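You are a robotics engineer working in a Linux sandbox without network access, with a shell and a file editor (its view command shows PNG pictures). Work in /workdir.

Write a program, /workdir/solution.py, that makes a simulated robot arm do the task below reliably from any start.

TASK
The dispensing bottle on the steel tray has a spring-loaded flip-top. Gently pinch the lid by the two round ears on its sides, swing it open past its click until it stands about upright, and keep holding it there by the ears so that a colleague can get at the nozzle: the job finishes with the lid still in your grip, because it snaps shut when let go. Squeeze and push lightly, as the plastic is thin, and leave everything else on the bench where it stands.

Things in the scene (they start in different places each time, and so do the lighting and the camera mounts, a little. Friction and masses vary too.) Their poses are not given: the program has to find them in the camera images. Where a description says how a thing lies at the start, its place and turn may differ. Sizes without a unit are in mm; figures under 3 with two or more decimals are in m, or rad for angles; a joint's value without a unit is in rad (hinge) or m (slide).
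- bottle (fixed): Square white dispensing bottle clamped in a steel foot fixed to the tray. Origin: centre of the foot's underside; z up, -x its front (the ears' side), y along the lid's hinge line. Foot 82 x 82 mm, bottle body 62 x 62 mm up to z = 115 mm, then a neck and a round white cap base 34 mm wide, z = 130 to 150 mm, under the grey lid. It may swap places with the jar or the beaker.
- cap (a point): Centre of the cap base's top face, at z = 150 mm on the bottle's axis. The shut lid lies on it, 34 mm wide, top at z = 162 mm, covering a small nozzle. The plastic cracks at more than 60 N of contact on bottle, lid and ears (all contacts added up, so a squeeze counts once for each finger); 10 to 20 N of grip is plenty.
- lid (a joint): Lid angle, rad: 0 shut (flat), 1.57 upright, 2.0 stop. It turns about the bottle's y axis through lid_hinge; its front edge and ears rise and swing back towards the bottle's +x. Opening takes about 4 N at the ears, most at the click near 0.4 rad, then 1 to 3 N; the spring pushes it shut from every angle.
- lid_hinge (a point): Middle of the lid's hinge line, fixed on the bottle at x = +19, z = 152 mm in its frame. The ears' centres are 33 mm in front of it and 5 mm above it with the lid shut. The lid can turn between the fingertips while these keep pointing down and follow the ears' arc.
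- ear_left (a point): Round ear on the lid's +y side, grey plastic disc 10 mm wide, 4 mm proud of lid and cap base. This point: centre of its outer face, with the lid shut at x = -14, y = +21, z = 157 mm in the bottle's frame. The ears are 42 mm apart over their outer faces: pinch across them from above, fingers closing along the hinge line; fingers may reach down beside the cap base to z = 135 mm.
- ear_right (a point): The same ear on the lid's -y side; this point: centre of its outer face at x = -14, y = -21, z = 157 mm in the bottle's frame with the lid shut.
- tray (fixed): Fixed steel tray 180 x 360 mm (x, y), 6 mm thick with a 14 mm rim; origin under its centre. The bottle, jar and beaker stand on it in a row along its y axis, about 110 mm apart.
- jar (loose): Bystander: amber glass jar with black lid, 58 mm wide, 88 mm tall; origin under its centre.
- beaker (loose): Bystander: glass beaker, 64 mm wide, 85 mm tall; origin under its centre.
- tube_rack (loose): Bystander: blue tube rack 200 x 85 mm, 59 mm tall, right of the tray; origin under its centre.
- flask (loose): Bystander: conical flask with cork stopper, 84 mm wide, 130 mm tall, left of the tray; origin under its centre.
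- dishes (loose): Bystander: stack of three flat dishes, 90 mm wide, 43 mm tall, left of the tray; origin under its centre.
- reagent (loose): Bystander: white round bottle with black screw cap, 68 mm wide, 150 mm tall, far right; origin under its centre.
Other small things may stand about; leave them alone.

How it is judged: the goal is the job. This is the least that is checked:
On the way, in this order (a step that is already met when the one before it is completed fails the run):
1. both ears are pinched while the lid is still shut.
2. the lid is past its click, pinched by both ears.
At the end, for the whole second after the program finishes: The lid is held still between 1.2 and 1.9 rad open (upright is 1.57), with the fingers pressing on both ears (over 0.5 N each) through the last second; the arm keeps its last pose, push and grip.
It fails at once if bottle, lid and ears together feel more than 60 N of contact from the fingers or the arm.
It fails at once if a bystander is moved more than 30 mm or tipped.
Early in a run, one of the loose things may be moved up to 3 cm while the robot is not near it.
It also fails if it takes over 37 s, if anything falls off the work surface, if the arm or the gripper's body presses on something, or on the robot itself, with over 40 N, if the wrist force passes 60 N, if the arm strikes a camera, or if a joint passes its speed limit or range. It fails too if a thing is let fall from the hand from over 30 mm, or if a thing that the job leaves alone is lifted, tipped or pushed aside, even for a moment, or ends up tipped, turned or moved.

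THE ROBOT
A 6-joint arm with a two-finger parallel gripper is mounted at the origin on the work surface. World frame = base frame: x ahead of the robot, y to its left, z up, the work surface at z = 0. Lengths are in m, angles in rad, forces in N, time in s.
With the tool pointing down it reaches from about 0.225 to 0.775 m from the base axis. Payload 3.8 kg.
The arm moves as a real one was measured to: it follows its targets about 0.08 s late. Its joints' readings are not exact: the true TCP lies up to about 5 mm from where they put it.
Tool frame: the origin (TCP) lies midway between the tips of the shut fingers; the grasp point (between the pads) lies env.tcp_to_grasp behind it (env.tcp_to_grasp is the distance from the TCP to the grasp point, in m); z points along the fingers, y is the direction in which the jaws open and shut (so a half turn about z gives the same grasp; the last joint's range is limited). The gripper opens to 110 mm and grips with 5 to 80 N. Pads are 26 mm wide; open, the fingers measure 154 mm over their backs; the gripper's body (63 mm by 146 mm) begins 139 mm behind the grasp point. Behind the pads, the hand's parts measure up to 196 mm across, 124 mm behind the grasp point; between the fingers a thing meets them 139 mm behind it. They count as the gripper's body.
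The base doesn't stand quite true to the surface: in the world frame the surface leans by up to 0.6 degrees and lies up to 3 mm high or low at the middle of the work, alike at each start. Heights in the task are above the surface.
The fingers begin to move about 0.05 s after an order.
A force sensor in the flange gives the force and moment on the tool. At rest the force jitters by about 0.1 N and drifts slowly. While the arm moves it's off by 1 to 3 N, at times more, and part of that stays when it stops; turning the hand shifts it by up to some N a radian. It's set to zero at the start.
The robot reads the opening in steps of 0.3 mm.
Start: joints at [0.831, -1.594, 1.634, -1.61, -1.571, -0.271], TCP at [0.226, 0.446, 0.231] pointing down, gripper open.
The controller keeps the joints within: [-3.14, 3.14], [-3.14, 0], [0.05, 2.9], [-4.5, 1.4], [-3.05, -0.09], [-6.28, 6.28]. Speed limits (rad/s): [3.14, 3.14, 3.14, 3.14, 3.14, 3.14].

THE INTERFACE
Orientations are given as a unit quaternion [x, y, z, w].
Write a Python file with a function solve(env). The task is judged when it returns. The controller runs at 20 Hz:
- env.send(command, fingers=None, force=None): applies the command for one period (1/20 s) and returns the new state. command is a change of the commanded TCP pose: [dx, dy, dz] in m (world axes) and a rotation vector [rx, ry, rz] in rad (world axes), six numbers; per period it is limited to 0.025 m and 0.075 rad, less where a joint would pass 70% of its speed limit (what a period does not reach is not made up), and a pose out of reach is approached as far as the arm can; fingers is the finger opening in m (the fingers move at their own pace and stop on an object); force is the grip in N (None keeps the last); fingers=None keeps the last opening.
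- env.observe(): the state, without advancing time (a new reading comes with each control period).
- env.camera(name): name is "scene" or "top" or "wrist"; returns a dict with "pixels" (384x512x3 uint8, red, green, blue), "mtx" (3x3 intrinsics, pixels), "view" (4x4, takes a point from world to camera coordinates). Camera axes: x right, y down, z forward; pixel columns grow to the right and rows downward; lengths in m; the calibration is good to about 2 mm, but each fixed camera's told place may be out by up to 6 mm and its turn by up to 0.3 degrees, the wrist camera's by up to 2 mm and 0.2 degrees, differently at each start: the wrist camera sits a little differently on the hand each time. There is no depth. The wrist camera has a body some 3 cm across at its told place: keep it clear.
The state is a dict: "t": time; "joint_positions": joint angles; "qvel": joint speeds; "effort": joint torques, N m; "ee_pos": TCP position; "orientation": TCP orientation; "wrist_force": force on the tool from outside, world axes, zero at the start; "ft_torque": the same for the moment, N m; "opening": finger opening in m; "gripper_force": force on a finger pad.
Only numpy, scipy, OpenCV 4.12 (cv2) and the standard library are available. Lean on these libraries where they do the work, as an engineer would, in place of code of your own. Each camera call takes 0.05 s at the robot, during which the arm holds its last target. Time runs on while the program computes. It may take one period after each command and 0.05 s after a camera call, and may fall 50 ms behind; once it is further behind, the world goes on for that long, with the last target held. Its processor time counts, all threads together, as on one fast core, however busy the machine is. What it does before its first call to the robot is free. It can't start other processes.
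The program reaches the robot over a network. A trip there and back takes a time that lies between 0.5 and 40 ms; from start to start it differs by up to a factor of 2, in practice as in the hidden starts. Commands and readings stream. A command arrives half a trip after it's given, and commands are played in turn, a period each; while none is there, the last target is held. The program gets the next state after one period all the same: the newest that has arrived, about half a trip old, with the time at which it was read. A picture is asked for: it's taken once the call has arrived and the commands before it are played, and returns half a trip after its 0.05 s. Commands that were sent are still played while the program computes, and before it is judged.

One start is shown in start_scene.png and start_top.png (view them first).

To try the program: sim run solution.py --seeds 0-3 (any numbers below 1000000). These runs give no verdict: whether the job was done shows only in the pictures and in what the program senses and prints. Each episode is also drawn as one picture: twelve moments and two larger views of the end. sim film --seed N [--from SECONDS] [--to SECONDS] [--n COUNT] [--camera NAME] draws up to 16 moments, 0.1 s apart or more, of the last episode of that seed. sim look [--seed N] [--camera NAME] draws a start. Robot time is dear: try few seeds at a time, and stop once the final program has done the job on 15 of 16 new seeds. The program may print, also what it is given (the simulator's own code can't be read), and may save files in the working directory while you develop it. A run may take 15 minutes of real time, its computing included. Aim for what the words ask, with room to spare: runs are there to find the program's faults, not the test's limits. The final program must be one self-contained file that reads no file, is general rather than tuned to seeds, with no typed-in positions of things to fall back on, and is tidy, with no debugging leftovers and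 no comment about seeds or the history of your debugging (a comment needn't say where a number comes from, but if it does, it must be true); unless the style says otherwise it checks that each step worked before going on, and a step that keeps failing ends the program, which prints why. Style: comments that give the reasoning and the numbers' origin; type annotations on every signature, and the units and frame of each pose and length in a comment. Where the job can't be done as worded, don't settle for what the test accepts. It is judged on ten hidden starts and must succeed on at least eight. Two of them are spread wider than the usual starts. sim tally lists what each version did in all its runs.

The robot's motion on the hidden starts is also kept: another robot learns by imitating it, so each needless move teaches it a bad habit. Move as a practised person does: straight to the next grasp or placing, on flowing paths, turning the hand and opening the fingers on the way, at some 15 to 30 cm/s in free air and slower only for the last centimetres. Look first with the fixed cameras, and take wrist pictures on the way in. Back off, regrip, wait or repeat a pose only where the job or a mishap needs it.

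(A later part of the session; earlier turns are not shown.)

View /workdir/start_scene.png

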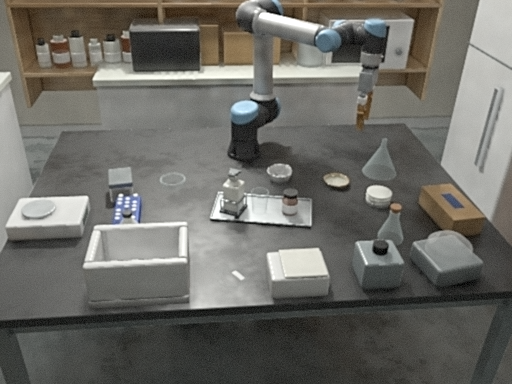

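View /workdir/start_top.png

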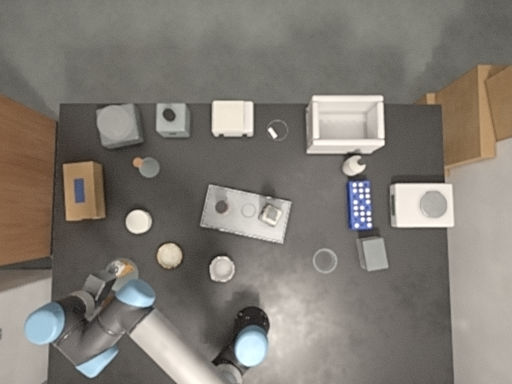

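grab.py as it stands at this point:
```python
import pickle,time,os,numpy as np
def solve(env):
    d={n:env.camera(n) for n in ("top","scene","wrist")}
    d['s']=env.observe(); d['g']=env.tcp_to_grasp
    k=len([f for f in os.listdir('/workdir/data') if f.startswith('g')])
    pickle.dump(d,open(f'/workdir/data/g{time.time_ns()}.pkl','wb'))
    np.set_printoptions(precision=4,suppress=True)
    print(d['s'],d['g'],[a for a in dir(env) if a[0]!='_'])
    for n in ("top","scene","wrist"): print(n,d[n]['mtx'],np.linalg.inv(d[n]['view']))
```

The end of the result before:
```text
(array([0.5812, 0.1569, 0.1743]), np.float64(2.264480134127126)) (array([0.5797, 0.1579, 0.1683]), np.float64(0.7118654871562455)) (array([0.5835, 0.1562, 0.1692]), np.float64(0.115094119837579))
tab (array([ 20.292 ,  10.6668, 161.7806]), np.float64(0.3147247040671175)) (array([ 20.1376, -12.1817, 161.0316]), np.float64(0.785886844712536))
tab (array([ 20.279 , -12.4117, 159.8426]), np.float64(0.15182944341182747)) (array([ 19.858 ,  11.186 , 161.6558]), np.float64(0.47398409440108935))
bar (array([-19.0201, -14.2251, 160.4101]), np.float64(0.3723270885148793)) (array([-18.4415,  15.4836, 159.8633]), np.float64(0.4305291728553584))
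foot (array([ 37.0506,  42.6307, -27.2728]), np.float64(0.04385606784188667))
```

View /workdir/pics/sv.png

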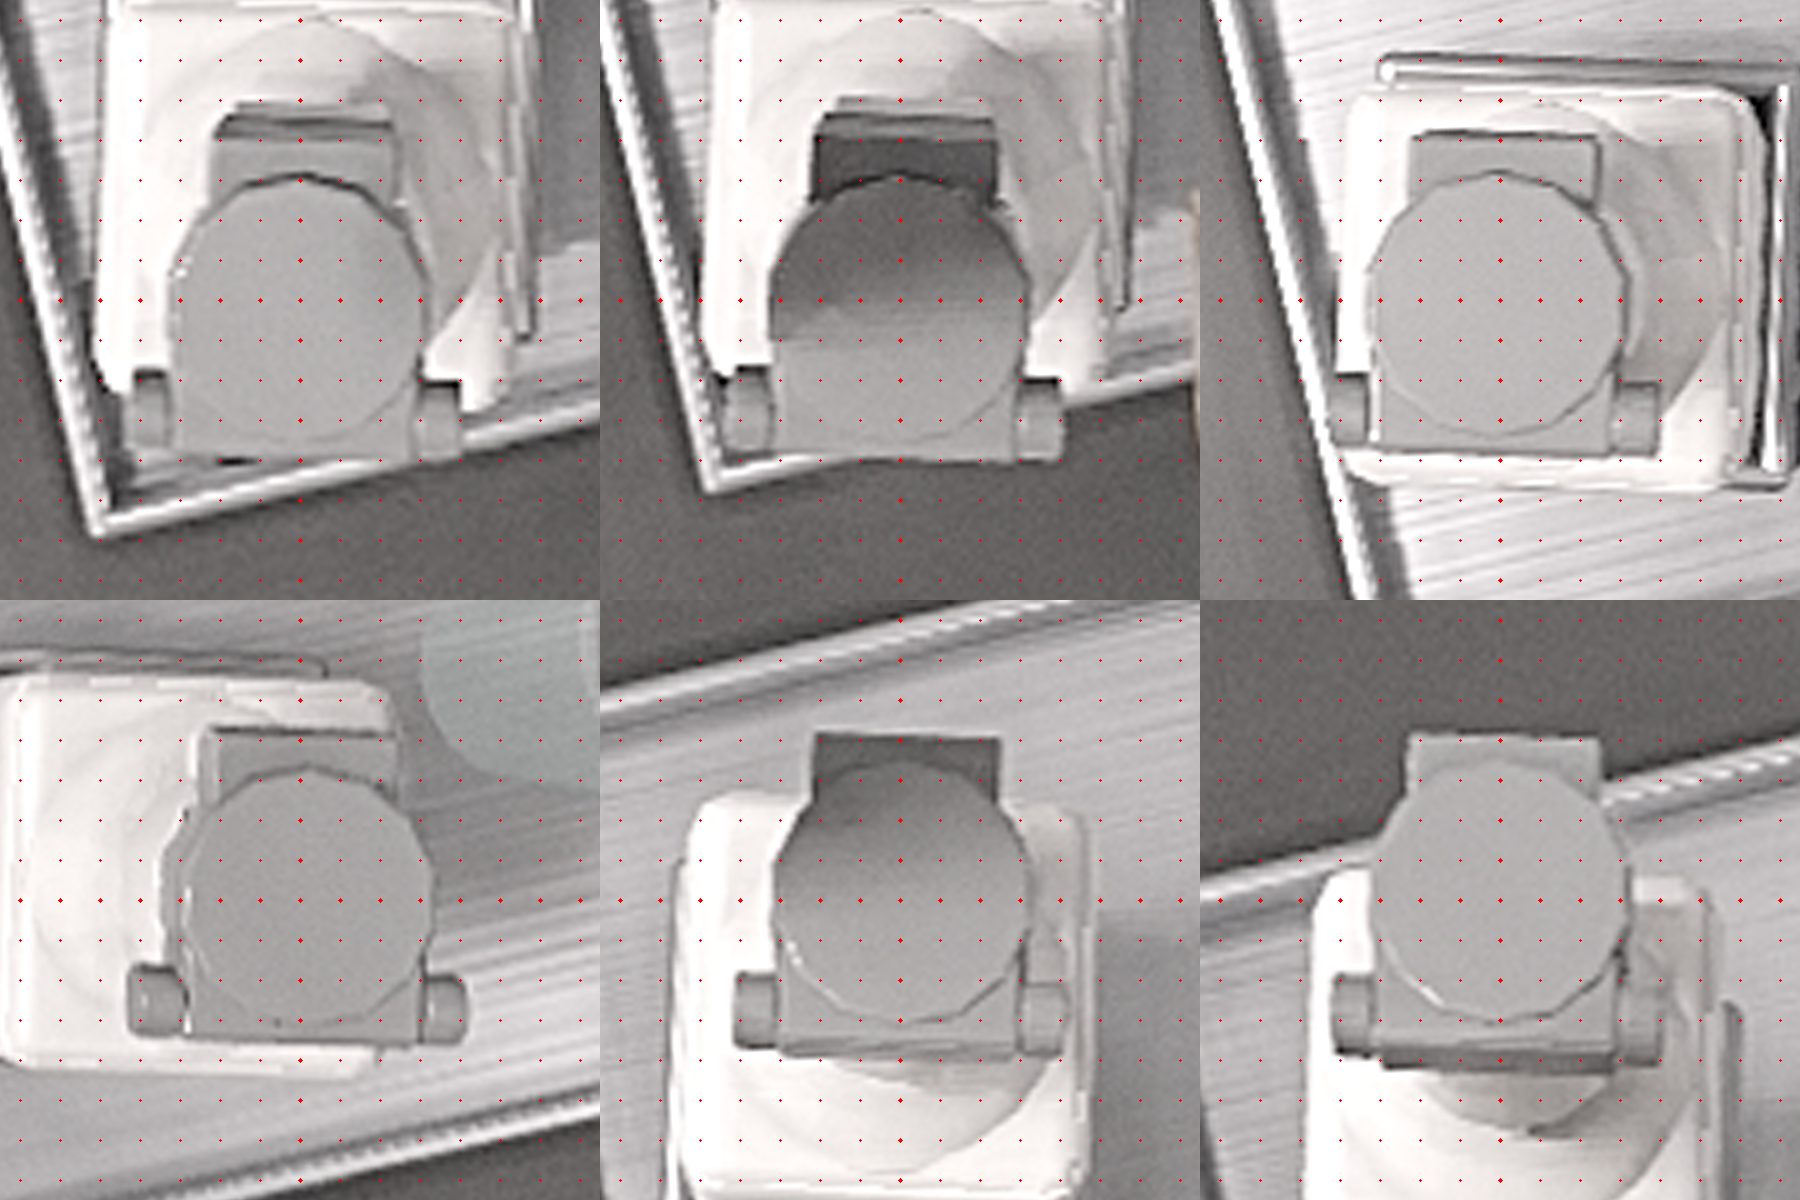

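```bash
cd /workdir; sed -i '/print/d;/np.set_print/d' grab.py; sim run grab.py --seeds 3-14 | tail -3; ls data | wc -l; python3 -c "
import pickle,cv2,glob,numpy as np
D=[pickle.load(open(f,'rb')) for f in sorted(glob.glob('data/g*'))]
T=[cv2.resize(d['top']['pixels'][110:290,140:360,::-1],None,fx=1.8,fy=1.8,interpolation=cv2.INTER_CUBIC) for d in D]+[np.zeros((324,396,3),np.uint8)]
cv2.imwrite('pics/mt.png',np.vstack([np.hstack(T[i:i+5]) for i in (0,5,10)]))
T=[cv2.resize(d['wrist']['pixels'][200:280,90:170,::-1],None,fx=4,fy=4,interpolation=cv2.INTER_CUBIC) for d in D]+[np.zeros((320,320,3),np.uint8)]
cv2.imwrite('pics/ms.png',np.vstack([np.hstack(T[i:i+5]) for i in (0,5,10)]))
"
```

View /workdir/pics/mt.png

View /workdir/pics/ms.png

```text
seed 14: ran (1.51 s)
  peaks (forces smoothed over 0.04 s; joint_speed as a share of its limit): {'wrist_N': 0.02, 'joint_speed': 0.0}
12 run
15
```

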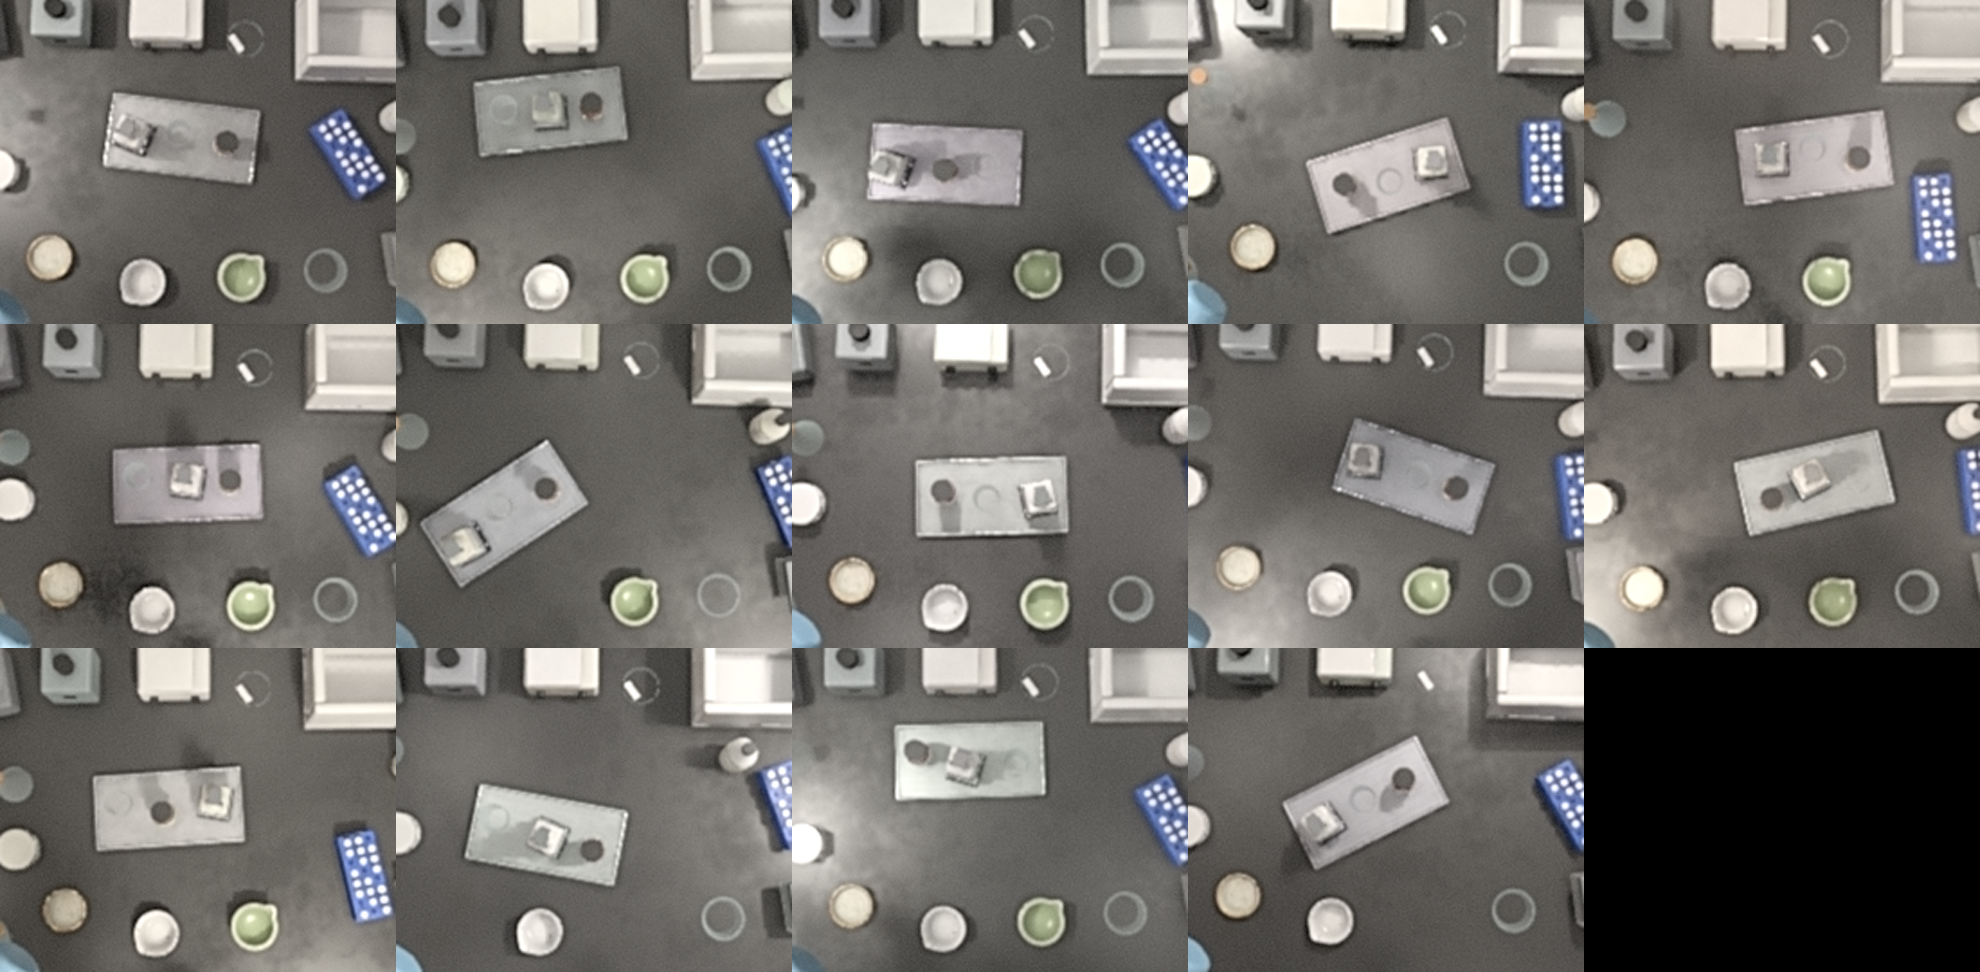

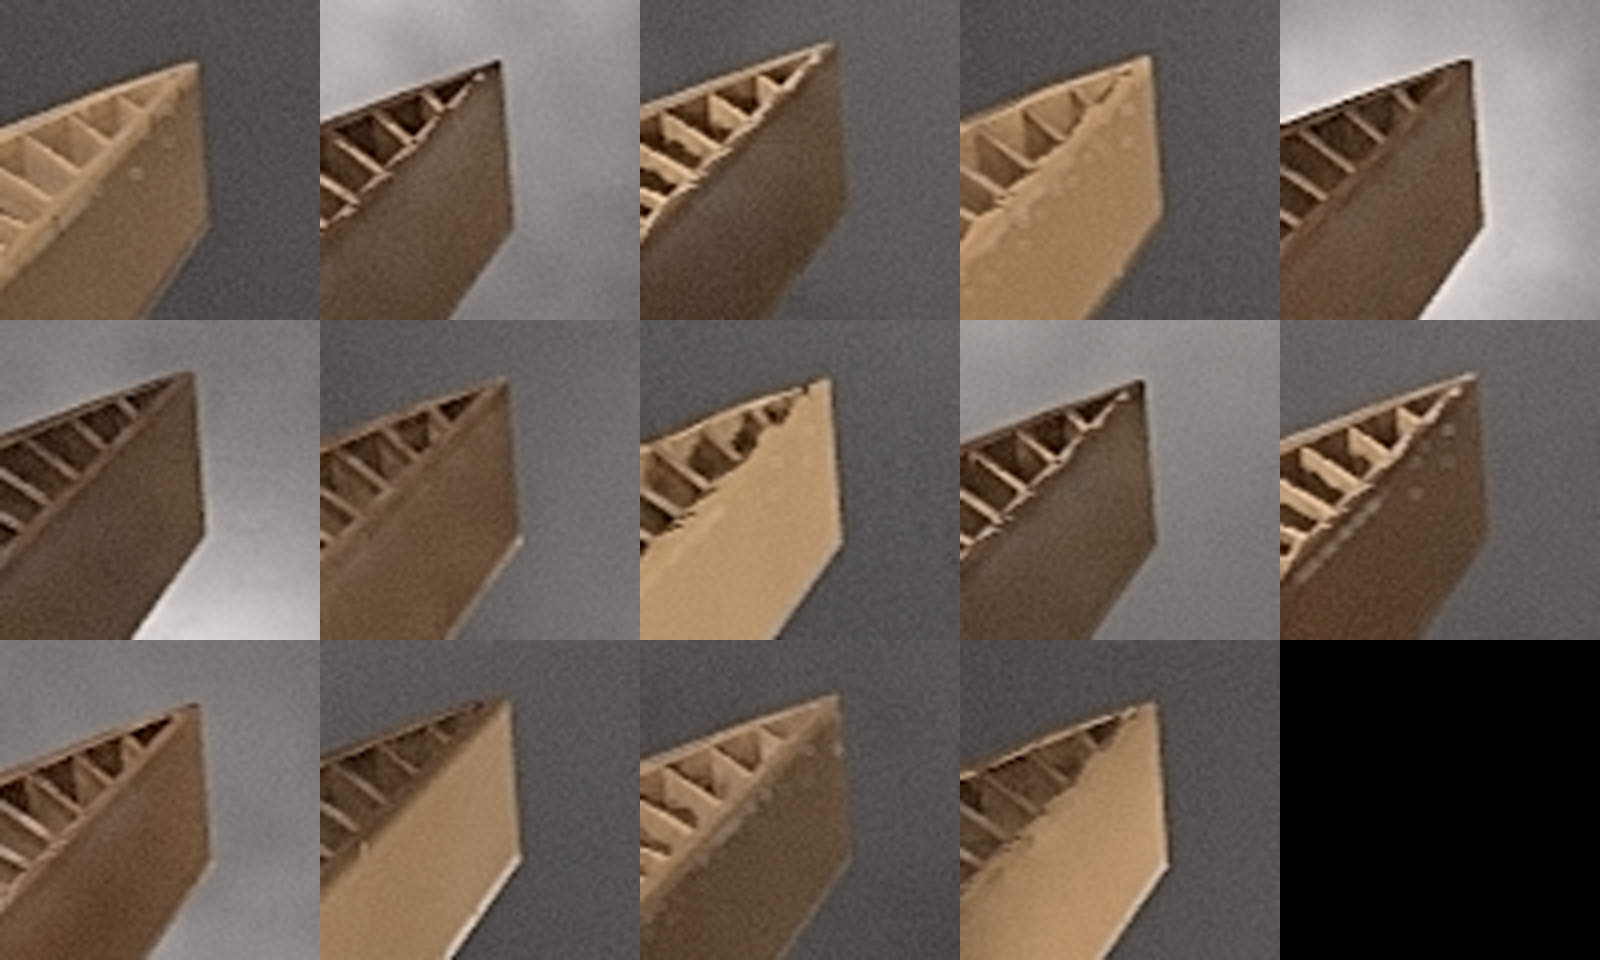

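```bash
cd /workdir; cat > percep.py <<'E'
from __future__ import annotations

from collections.abc import Generator
from typing import Any

import cv2
import numpy as np
from scipy.optimize import least_squares
from scipy.spatial.transform import Rotation

Array = np.ndarray
MM = 1e-3

# ---- Geometry from the task sheet (m; bottle frame unless stated) ----
TRAY_HALF = (90 * MM, 180 * MM)          # half sizes, tray frame
TRAY_RIM_Z = 14 * MM                     # above the bench
TRAY_FLOOR_Z = 6 * MM                    # above the bench; the bottle's origin stands on it
BODY_HALF, BODY_TOP = 31 * MM, 115 * MM
FOOT_HALF = 41 * MM
LID_TOP = 162 * MM
HINGE = np.array([19, 0, 152]) * MM
EARS = np.array([-14, 0, 157]) * MM      # midway between the ears, lid shut
EAR_RADIUS, EAR_SPAN = 5 * MM, 42 * MM


def turn_z(yaw: float) -> Array:
    """Rotation matrix for `yaw` rad about z."""
    c, s = np.cos(yaw), np.sin(yaw)
    return np.array([[c, -s, 0.0], [s, c, 0.0], [0.0, 0.0, 1.0]])


def to_world(pose: Array, points: Array) -> Array:
    """Points (m) of the frame at `pose` = [x, y, z (m), yaw (rad)], in the world frame."""
    return points @ turn_z(pose[3]).T + pose[:3]


class Picture:
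    """One calibrated picture, with a field that says where and which way its edges run."""

    def __init__(self, shot: dict[str, Array], faint: float) -> None:
        self.matrix = shot["mtx"] @ shot["view"][:3]             # world (m) -> pixels
        self.eye = np.linalg.inv(shot["view"])[:3, 3]            # m, world
        self.grey = cv2.cvtColor(shot["pixels"], cv2.COLOR_RGB2GRAY).astype(np.float32)
        smooth = cv2.GaussianBlur(self.grey, (0, 0), 0.7)
        self.gx = cv2.Sobel(smooth, cv2.CV_32F, 1, 0, scale=1 / 8)
        self.gy = cv2.Sobel(smooth, cv2.CV_32F, 0, 1, scale=1 / 8)
        power = self.gx**2 + self.gy**2 + faint**2
        self.field = cv2.merge([(self.gx**2 - self.gy**2) / power, 2 * self.gx * self.gy / power])

    def project(self, points: Array) -> Array:
        """Pixels (column, row) of points given in m, world frame."""
        h = points @ self.matrix[:, :3].T + self.matrix[:, 3]
        return h[..., :2] / h[..., 2:]

    def normals(self, points: Array, tangents: Array) -> Array:
        along = self.project(points + MM * tangents) - self.project(points)
        along /= np.linalg.norm(along, axis=-1, keepdims=True) + 1e-12
        return np.stack([-along[..., 1], along[..., 0]], axis=-1)

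    def support(self, points: Array, tangents: Array, shifts: Array) -> Array:
        """Edge support (-1..1) of an outline (m, world) moved by each of `shifts` (m, world)."""
        n = self.normals(points, tangents)
        doubled = np.stack([n[:, 0]**2 - n[:, 1]**2, 2 * n[:, 0] * n[:, 1]], axis=-1)
        base = (points @ self.matrix[:, :3].T + self.matrix[:, 3]).astype(np.float32)
        move = (shifts @ self.matrix[:, :3].T).astype(np.float32)
        u, v, w = (move[:, None, k] + base[None, :, k] for k in range(3))
        found = cv2.remap(self.field, u / w, v / w, cv2.INTER_LINEAR)
        return found.reshape(len(shifts), -1) @ doubled.ravel().astype(np.float32) / len(points)


def grid(xs: Array, ys: Array) -> Array:
    x, y = np.meshgrid(xs, ys, indexing="ij")
    return np.stack([x.ravel(), y.ravel(), np.zeros(x.size)], axis=-1)


def sample(segments: list[tuple[Array, Array]], pitch: float) -> tuple[Array, Array]:
    points, tangents = [], []
    for a, b in segments:
        length = np.linalg.norm(b - a)
        count = max(1, round(length / pitch))
        points.append(a + (np.arange(count)[:, None] + 0.5) / count * (b - a))
        tangents.append(np.tile((b - a) / length, (count, 1)))
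    return np.vstack(points), np.vstack(tangents)


def ring(corners: Array) -> list[tuple[Array, Array]]:
    return list(zip(corners, np.roll(corners, -1, axis=0)))


def rectangle(x0: float, x1: float, half_y: float, z: float) -> Array:
    return np.array([[x0, -half_y, z], [x1, -half_y, z], [x1, half_y, z], [x0, half_y, z]])


def circle(radius: float, z: float, count: int) -> Array:
    a = np.arange(count) * 2 * np.pi / count
    return np.stack([radius * np.cos(a), radius * np.sin(a), np.full(count, z)], axis=-1)


def find_tray(top: Picture) -> tuple[Array, float]:
    cell, reach = 4 * MM, 0.62
    axis = np.arange(-reach, reach, cell)
    middle = np.array([0.5, 0.0, TRAY_RIM_Z])
    hx, hy = (round(h / cell) for h in TRAY_HALF)
    best = (-1.0, np.zeros(4))
    for yaw in np.radians(np.arange(-90, 90, 3)):
        R = turn_z(yaw)
        # cell (col = y, row = x) -> pixels
        H = top.matrix @ np.vstack([np.c_[R[:, 1] * cell, R[:, 0] * cell, middle - reach * (R[:, 0] + R[:, 1])], [0, 0, 1]])
        flat = cv2.warpPerspective(top.grey, H, (len(axis),) * 2, flags=cv2.INTER_LINEAR | cv2.WARP_INVERSE_MAP)
        gx = cv2.Sobel(flat, cv2.CV_32F, 0, 1, scale=1 / 8)**2
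        gy = cv2.Sobel(flat, cv2.CV_32F, 1, 0, scale=1 / 8)**2
        e = (gx - gy) / (gx + gy + 25)
        long = cv2.dilate(cv2.blur(e, (2 * hy - 3, 1)), np.ones((3, 1), np.uint8))
        short = cv2.dilate(cv2.blur(-e, (1, 2 * hx - 3)), np.ones((1, 3), np.uint8))
        sides = [long[:-2 * hx, hy:-hy], long[2 * hx:, hy:-hy], short[hx:-hx, :-2 * hy], short[hx:-hx, 2 * hy:]]
        score = (sum(sides) / 4 + np.minimum.reduce(sides)) / 2
        i, j = np.unravel_index(score.argmax(), score.shape)
        if score[i, j] > best[0]:
            c = middle + R @ [axis[i + hx], axis[j + hy], 0]
            best = (score[i, j], np.array([c[0], c[1], 0, yaw]))
    return best[1], best[0]


def bottle_outline(eye: Array) -> tuple[Array, Array]:
    """eye in bottle frame"""
    up = rectangle(-BODY_HALF, BODY_HALF, BODY_HALF, BODY_TOP)
    foot = rectangle(-FOOT_HALF, FOOT_HALF, FOOT_HALF, 3 * MM)
    seg = ring(up) + ring(circle(17 * MM, LID_TOP - 3 * MM, 8))
    facing = []
    for a, b in ring(foot):
        mid = (a + b) / 2
        facing.append((eye - mid)[:2] @ mid[:2] > 0)
        if facing[-1] or eye[2] > 3 * np.hypot(*eye[:2]):
            seg.append((a, b))
    if eye[2] < 3 * np.hypot(*eye[:2]):
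        for k in range(4):
            if facing[k] != facing[k - 1]:
                seg.append((up[k], up[k] * [1, 1, 0.15]))
    return sample(seg, 10 * MM)


def find_bottle(pics: list[Picture], tray: Array):
    spots = grid(np.arange(-52, 53, 4) * MM, np.arange(-148, 149, 4) * MM)
    shifts = spots @ turn_z(tray[3]).T
    yaws = tray[3] + np.radians(np.arange(-45, 45, 7.5))
    S = np.zeros((len(pics), len(yaws), len(spots)))
    for i, yaw in enumerate(yaws):
        pose = np.array([tray[0], tray[1], TRAY_FLOOR_Z, yaw])
        for k, pic in enumerate(pics):
            p, t = bottle_outline((pic.eye - pose[:3]) @ turn_z(yaw))
            s = pic.support(to_world(pose, p), t @ turn_z(yaw).T, shifts).reshape(27, -1)
            S[k, i] = cv2.dilate(s, np.ones((3, 3), np.uint8)).ravel() * .5 + s.ravel() * .5
    return S, spots, shifts, yaws
E
cat > t1.py <<'E'
import pickle,glob,time
from percep import *
np.set_printoptions(precision=3,suppress=True)
D=[pickle.load(open(f,'rb')) for f in sorted(glob.glob('data/g*'))]
I=[]
for d in D:
    t0=time.process_time()
    pics=[Picture(d[n],5) for n in('top','scene')]
    tray,sc=find_tray(pics[0]); t1=time.process_time()
    S,spots,shifts,yaws=find_bottle(pics,tray); t2=time.process_time()
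    T=S.sum(0); i,j=np.unravel_index(T.argmax(),T.shape)
    far=np.linalg.norm(spots-spots[j],axis=1)>.05
    print(tray,round(float(sc),2),spots[j][:2],round(np.degrees(yaws[i]-tray[3])),S[:,i,j],T[i,j].round(2),T[:,far].max().round(2),S[:,:,far].max((1,2)),round(t1-t0,2),round(t2-t1,2))
    pose=np.r_[tray[:2]+shifts[j,:2],.006,yaws[i]]
    row=[]
    for n,pic in zip(('top','scene'),pics):
        u,v=pic.project(pose[:3]+[0,0,.08]).astype(int)
        im=cv2.resize(d[n]['pixels'][v-32:v+32,u-24:u+24,::-1],None,fx=5,fy=5,interpolation=cv2.INTER_CUBIC)
        p,t=bottle_outline((pic.eye-pose[:3])@turn_z(pose[3]))
        for q in (pic.project(to_world(pose,p))-[u-24,v-32]+.5)*5: cv2.circle(im,tuple(q.astype(int)),1,(0,0,255),-1)
        row.append(im)
    I.append(np.hstack(row))
while len(I)%4:I.append(I[0]*0)
cv2.imwrite('pics/mt.png',np.vstack([np.hstack(I[i:i+4]) for i in range(0,len(I),4)]))
E
python3 t1.py
```

View /workdir/pics/mt.png

```text
[ 0.589  0.039  0.    -0.105] 0.94 [-0.016  0.12 ] -15 [0.343 0.542] 0.88 0.55 [0.321 0.336] 0.16 0.12
[0.652 0.125 0.    0.105] 0.95 [ 0.004 -0.012] -7 [0.28  0.417] 0.7 0.44 [0.304 0.257] 0.19 0.09
[ 0.514  0.111  0.    -0.052] 0.9 [-0.02   0.116] -15 [0.426 0.48 ] 0.91 0.51 [0.335 0.373] 0.12 0.07
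[0.471 0.024 0.    0.314] 0.96 [ 0.    -0.108] -15 [0.583 0.583] 1.17 0.63 [0.408 0.368] 0.13 0.08
[ 0.537 -0.079  0.     0.157] 0.94 [0.012 0.1  ] -7 [0.494 0.577] 1.07 0.55 [0.357 0.325] 0.16 0.07
[0.533 0.05  0.    0.052] 0.96 [ 0.    -0.004] -15 [0.524 0.557] 1.08 0.55 [0.339 0.356] 0.14 0.07
[0.45  0.206 0.    0.628] 0.96 [-0.004  0.1  ] -15 [0.282 0.343] 0.63 0.45 [0.314 0.205] 0.11 0.06
[0.499 0.02  0.    0.052] 0.97 [-0.012 -0.104] 7 [0.534 0.6  ] 1.13 0.47 [0.355 0.361] 0.11 0.06
[ 0.523 -0.071  0.    -0.314] 0.85 [-0.004  0.128] 15 [0.509 0.55 ] 1.06 0.56 [0.315 0.313] 0.11 0.06
[ 0.539 -0.069  0.     0.209] 0.97 [0.008 0.012] 15 [0.437 0.521] 0.96 0.44 [0.369 0.345] 0.12 0.06
[0.527 0.098 0.    0.052] 0.98 [ 0.004 -0.12 ] -15 [0.415 0.65 ] 1.07 0.55 [0.308 0.271] 0.12 0.06
[ 0.462  0.119  0.    -0.157] 0.95 [ 0.004 -0.008] -15 [0.426 0.408] 0.83 0.61 [0.372 0.268] 0.13 0.06
[0.644 0.064 0.    0.   ] 0.97 [-0.02   0.008] -15 [0.443 0.569] 1.01 0.46 [0.345 0.296] 0.11 0.06
[0.514 0.052 0.    0.471] 0.95 [0.    0.108] 7 [0.419 0.587] 1.01 0.51 [0.309 0.294] 0.11 0.06
```

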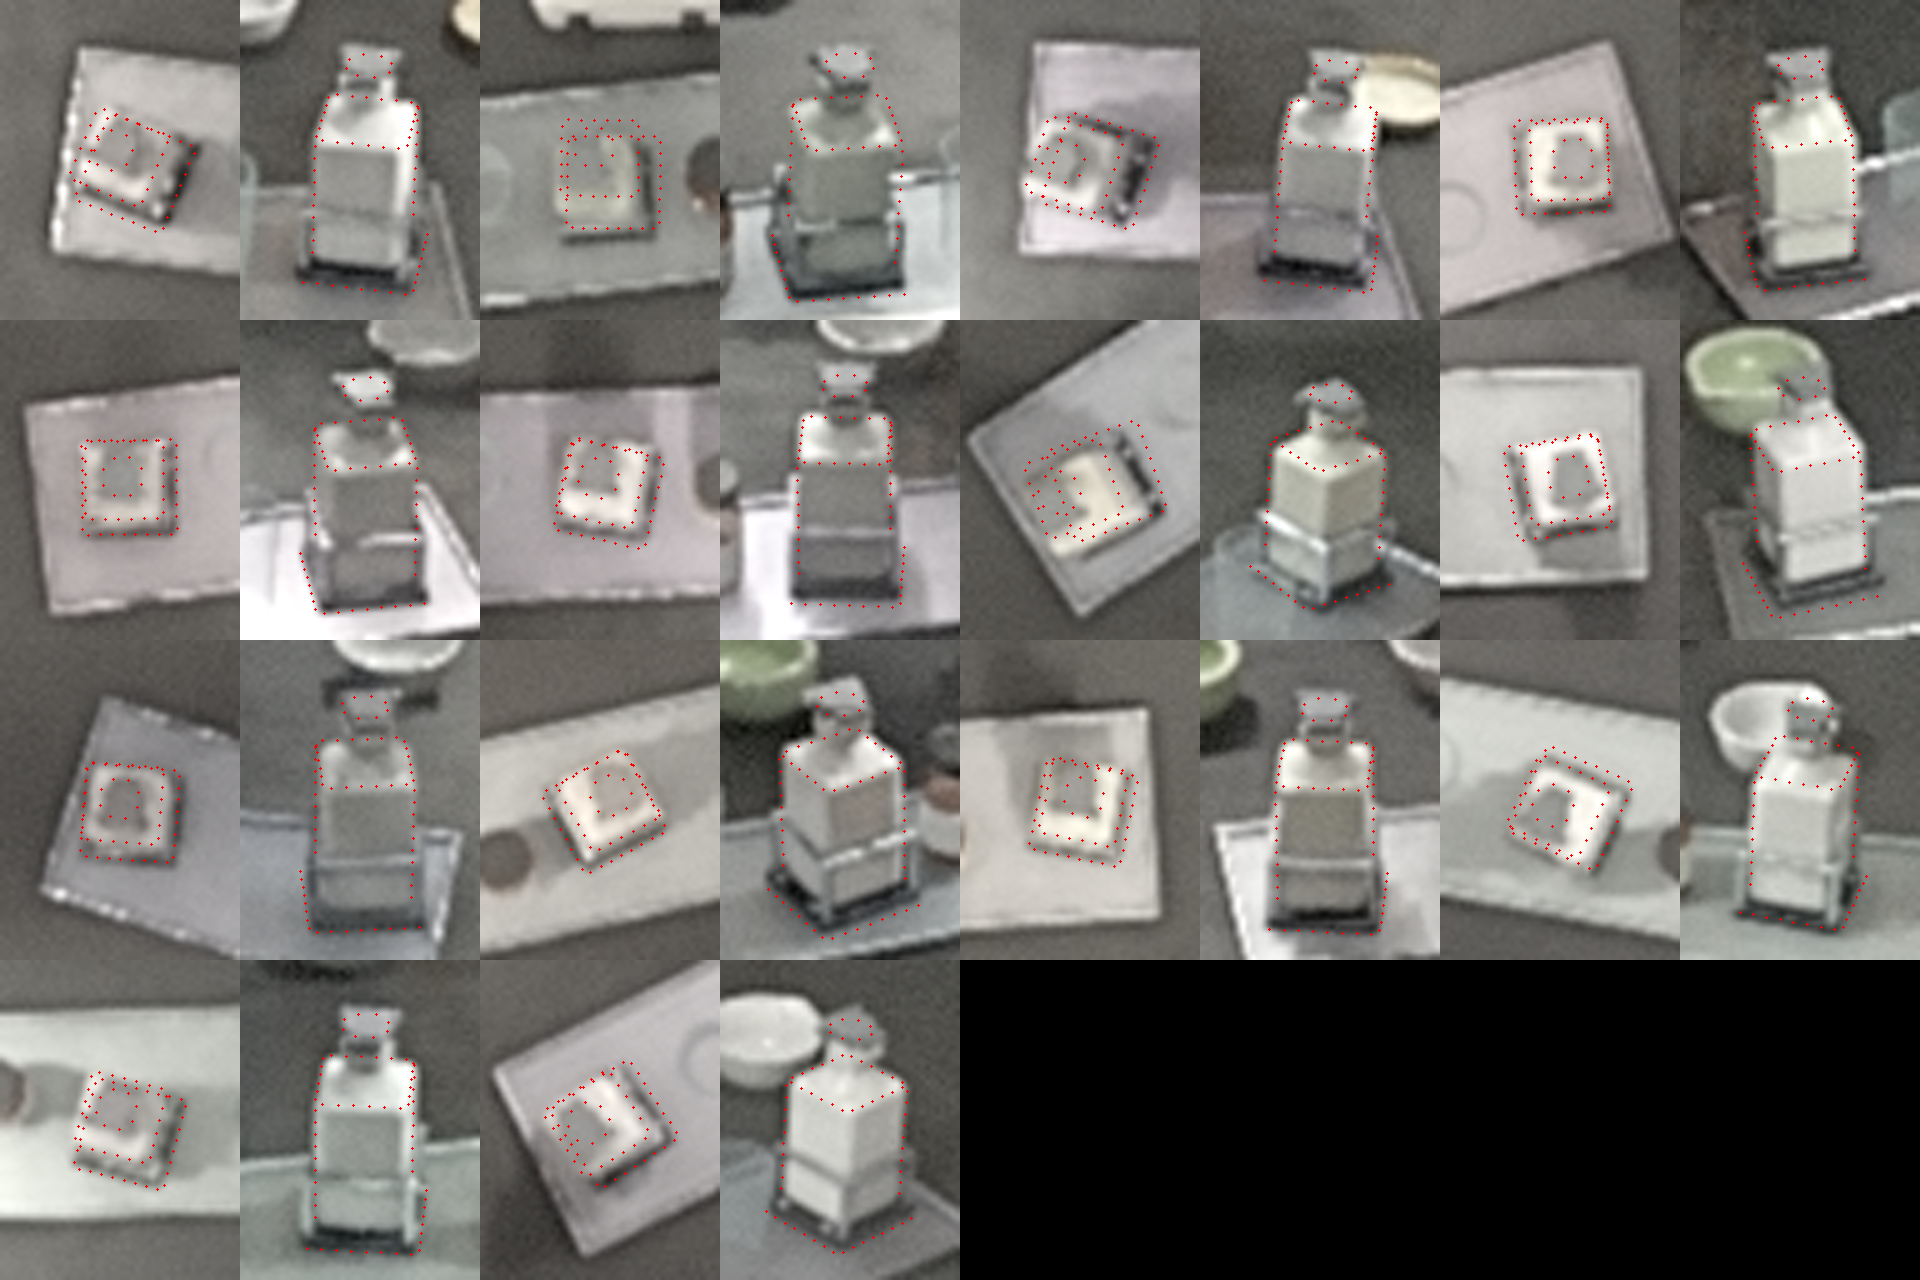

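```bash
cd /workdir; cat >> percep.py <<'E'


def prism(base: Array, z0: float, z1: float) -> Array:
    return np.vstack([base + [0, 0, z0], base + [0, 0, z1]])


def ear(side: int) -> Array:
    rim = circle(EAR_RADIUS, 0.0, 12)[:, [0, 2, 1]] + EARS
    return np.vstack([rim + [0, side * y, 0] for y in (15 * MM, EAR_SPAN / 2)])


LID_PARTS = [
    prism(circle(16.6 * MM, 0.0, 20), 152 * MM, LID_TOP),
    prism(rectangle(10 * MM, 20.3 * MM, 11.7 * MM, 0.0), 152 * MM, 161 * MM),
    prism(rectangle(-18.8 * MM, -8 * MM, 15 * MM, 0.0), 152 * MM, 161 * MM),
    ear(1), ear(-1),
]


def lid_outline(pose: Array, eye: Array) -> tuple[Array, Array]:
    local = (eye - pose[:3]) @ turn_z(pose[3])

    def flatten(points: Array) -> Array:
        return ((points - local)[:, :2] / (local[2] - points[:, 2:])).astype(np.float32)

    hulls = [part[cv2.convexHull(flatten(part), returnPoints=False)[:, 0]] for part in LID_PARTS]
    points, tangents = [], []
    for hull in hulls:
        p, t = sample(ring(hull), 2 * MM)
        flat = flatten(p)
        keep = np.ones(len(p), bool)
        for other in hulls:
            if other is not hull:
                polygon = flatten(other)
                keep &= [cv2.pointPolygonTest(polygon, (float(x), float(y)), True) < -0.002 for x, y in flat]
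        points.append(p[keep])
        tangents.append(t[keep])
    return np.vstack(points), np.vstack(tangents)


def search_lid(pic, guess):
    steps = np.arange(-27, 27.1, 1.5) * MM
    shifts = grid(steps, steps)
    out=[]
    for quarter in range(4):
        best = (-1.0, guess)
        base = guess + [0, 0, 0, quarter * np.pi / 2]
        p, t = lid_outline(base, pic.eye)
        for turn in np.radians(np.arange(-15, 16, 5)):
            pose = base + [0, 0, 0, turn]
            s = pic.support(to_world(pose, p), t @ turn_z(pose[3]).T, shifts)
            if s.max() > best[0]:
                best = (s.max(), pose + np.r_[shifts[s.argmax()], 0])
        out.append(best)
    return out


def fit_lid(pics, pose, windows=(4, 2.5, 2)):
    for window in windows:
        offsets = np.arange(-window, window + 0.01, 0.25)
        marks = []
        for pic in pics:
            p, t = lid_outline(pose, pic.eye)
            world = to_world(pose, p)
            uv, n = pic.project(world), pic.normals(world, t @ turn_z(pose[3]).T)
            line = (uv[:, None] + offsets[:, None] * n[:, None]).astype(np.float32)
            gx, gy = (cv2.remap(g, line, None, cv2.INTER_CUBIC) for g in (pic.gx, pic.gy))
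            across = np.abs(gx * n[:, :1] + gy * n[:, 1:])
            k = across.argmax(axis=1)
            strength = across.max(axis=1)
            weight = np.minimum(strength / 10, 1) * ((k > 0) & (k < len(offsets) - 1))
            marks.append((pic, p, uv + offsets[k, None] * n, n, weight))

        def misses(q: Array) -> Array:
            return np.concatenate([w * np.sum((pic.project(to_world(q, p)) - seen) * n, axis=1) for pic, p, seen, n, w in marks])
        r = least_squares(misses, pose, loss="soft_l1", f_scale=0.4, x_scale=[MM, MM, 5*MM, 0.05], max_nfev=8)
        pose = r.x
    w=np.concatenate([m[4] for m in marks])
    return pose, np.mean((np.abs(r.fun)<0.8*w)&(w>.3)), marks
E
cat > t2.py <<'E'
import pickle,glob,time
from percep import *
np.set_printoptions(precision=4,suppress=True)
d=pickle.load(open('data/survey.pkl','rb'))
I=[];PP=[]
for i in (0,1,2,5,6,7,8):
    c=d['w'][i]; t0=time.process_time(); pic=Picture(c,5);PP.append(pic)
    o=search_lid(pic,np.array([.586,.162,.006,-.25])); t1=time.process_time()
    b=max(o,key=lambda a:a[0])
    pose,q,m=fit_lid([pic],b[1]); t2=time.process_time()
    print([round(float(a[0]),2) for a in o],pose,round(q,2),round(t1-t0,3),round(t2-t1,3))
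    u,v=pic.project(pose[:3]+[0,0,.158]).astype(int)
    im=cv2.resize(c['pixels'][v-48:v+48,u-48:u+48,::-1],None,fx=5,fy=5,interpolation=cv2.INTER_CUBIC)
    for q in (pic.project(to_world(pose,m[0][1]))-[u-48,v-48]+.5)*5: cv2.circle(im,tuple(q.astype(int)),1,(0,0,255),-1)
    I.append(im)
print(fit_lid(PP[:4],np.array([.5795,.158,.006,-.37]))[:2],fit_lid(PP[5:],pose)[:2])
I.append(im*0)
cv2.imwrite('pics/mt.png',np.vstack([np.hstack(I[i:i+4]) for i in range(0,len(I),4)]))
E
python3 t2.py
```

View /workdir/pics/mt.png

```text
[0.56, 0.34, 0.35, 0.36] [ 0.577   0.1599  0.0002 -0.3731] 0.62 0.139 0.03
[0.58, 0.35, 0.36, 0.43] [ 0.5783  0.1586  0.0074 -0.3562] 0.67 0.124 0.024
[0.58, 0.35, 0.39, 0.38] [ 0.5783  0.1585  0.005  -0.369 ] 0.69 0.125 0.025
[0.58, 0.37, 0.43, 0.43] [ 0.5806  0.158   0.0166 -0.3618] 0.62 0.144 0.021
[0.66, 0.28, 0.39, 0.33] [ 0.5795  0.1539  0.0028 -0.3586] 0.71 0.138 0.062
[0.61, 0.36, 0.44, 0.33] [ 0.5848  0.1555  0.0031 -0.364 ] 0.86 0.173 0.02
[0.61, 0.31, 0.34, 0.27] [ 0.5861  0.1556  0.0023 -0.3672] 0.74 0.126 0.022
(array([ 0.5795,  0.1581,  0.0086, -0.3755]), np.float64(0.6053333333333333)) (array([ 0.5844,  0.1558,  0.0054, -0.365 ]), np.float64(0.7923497267759563))
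```

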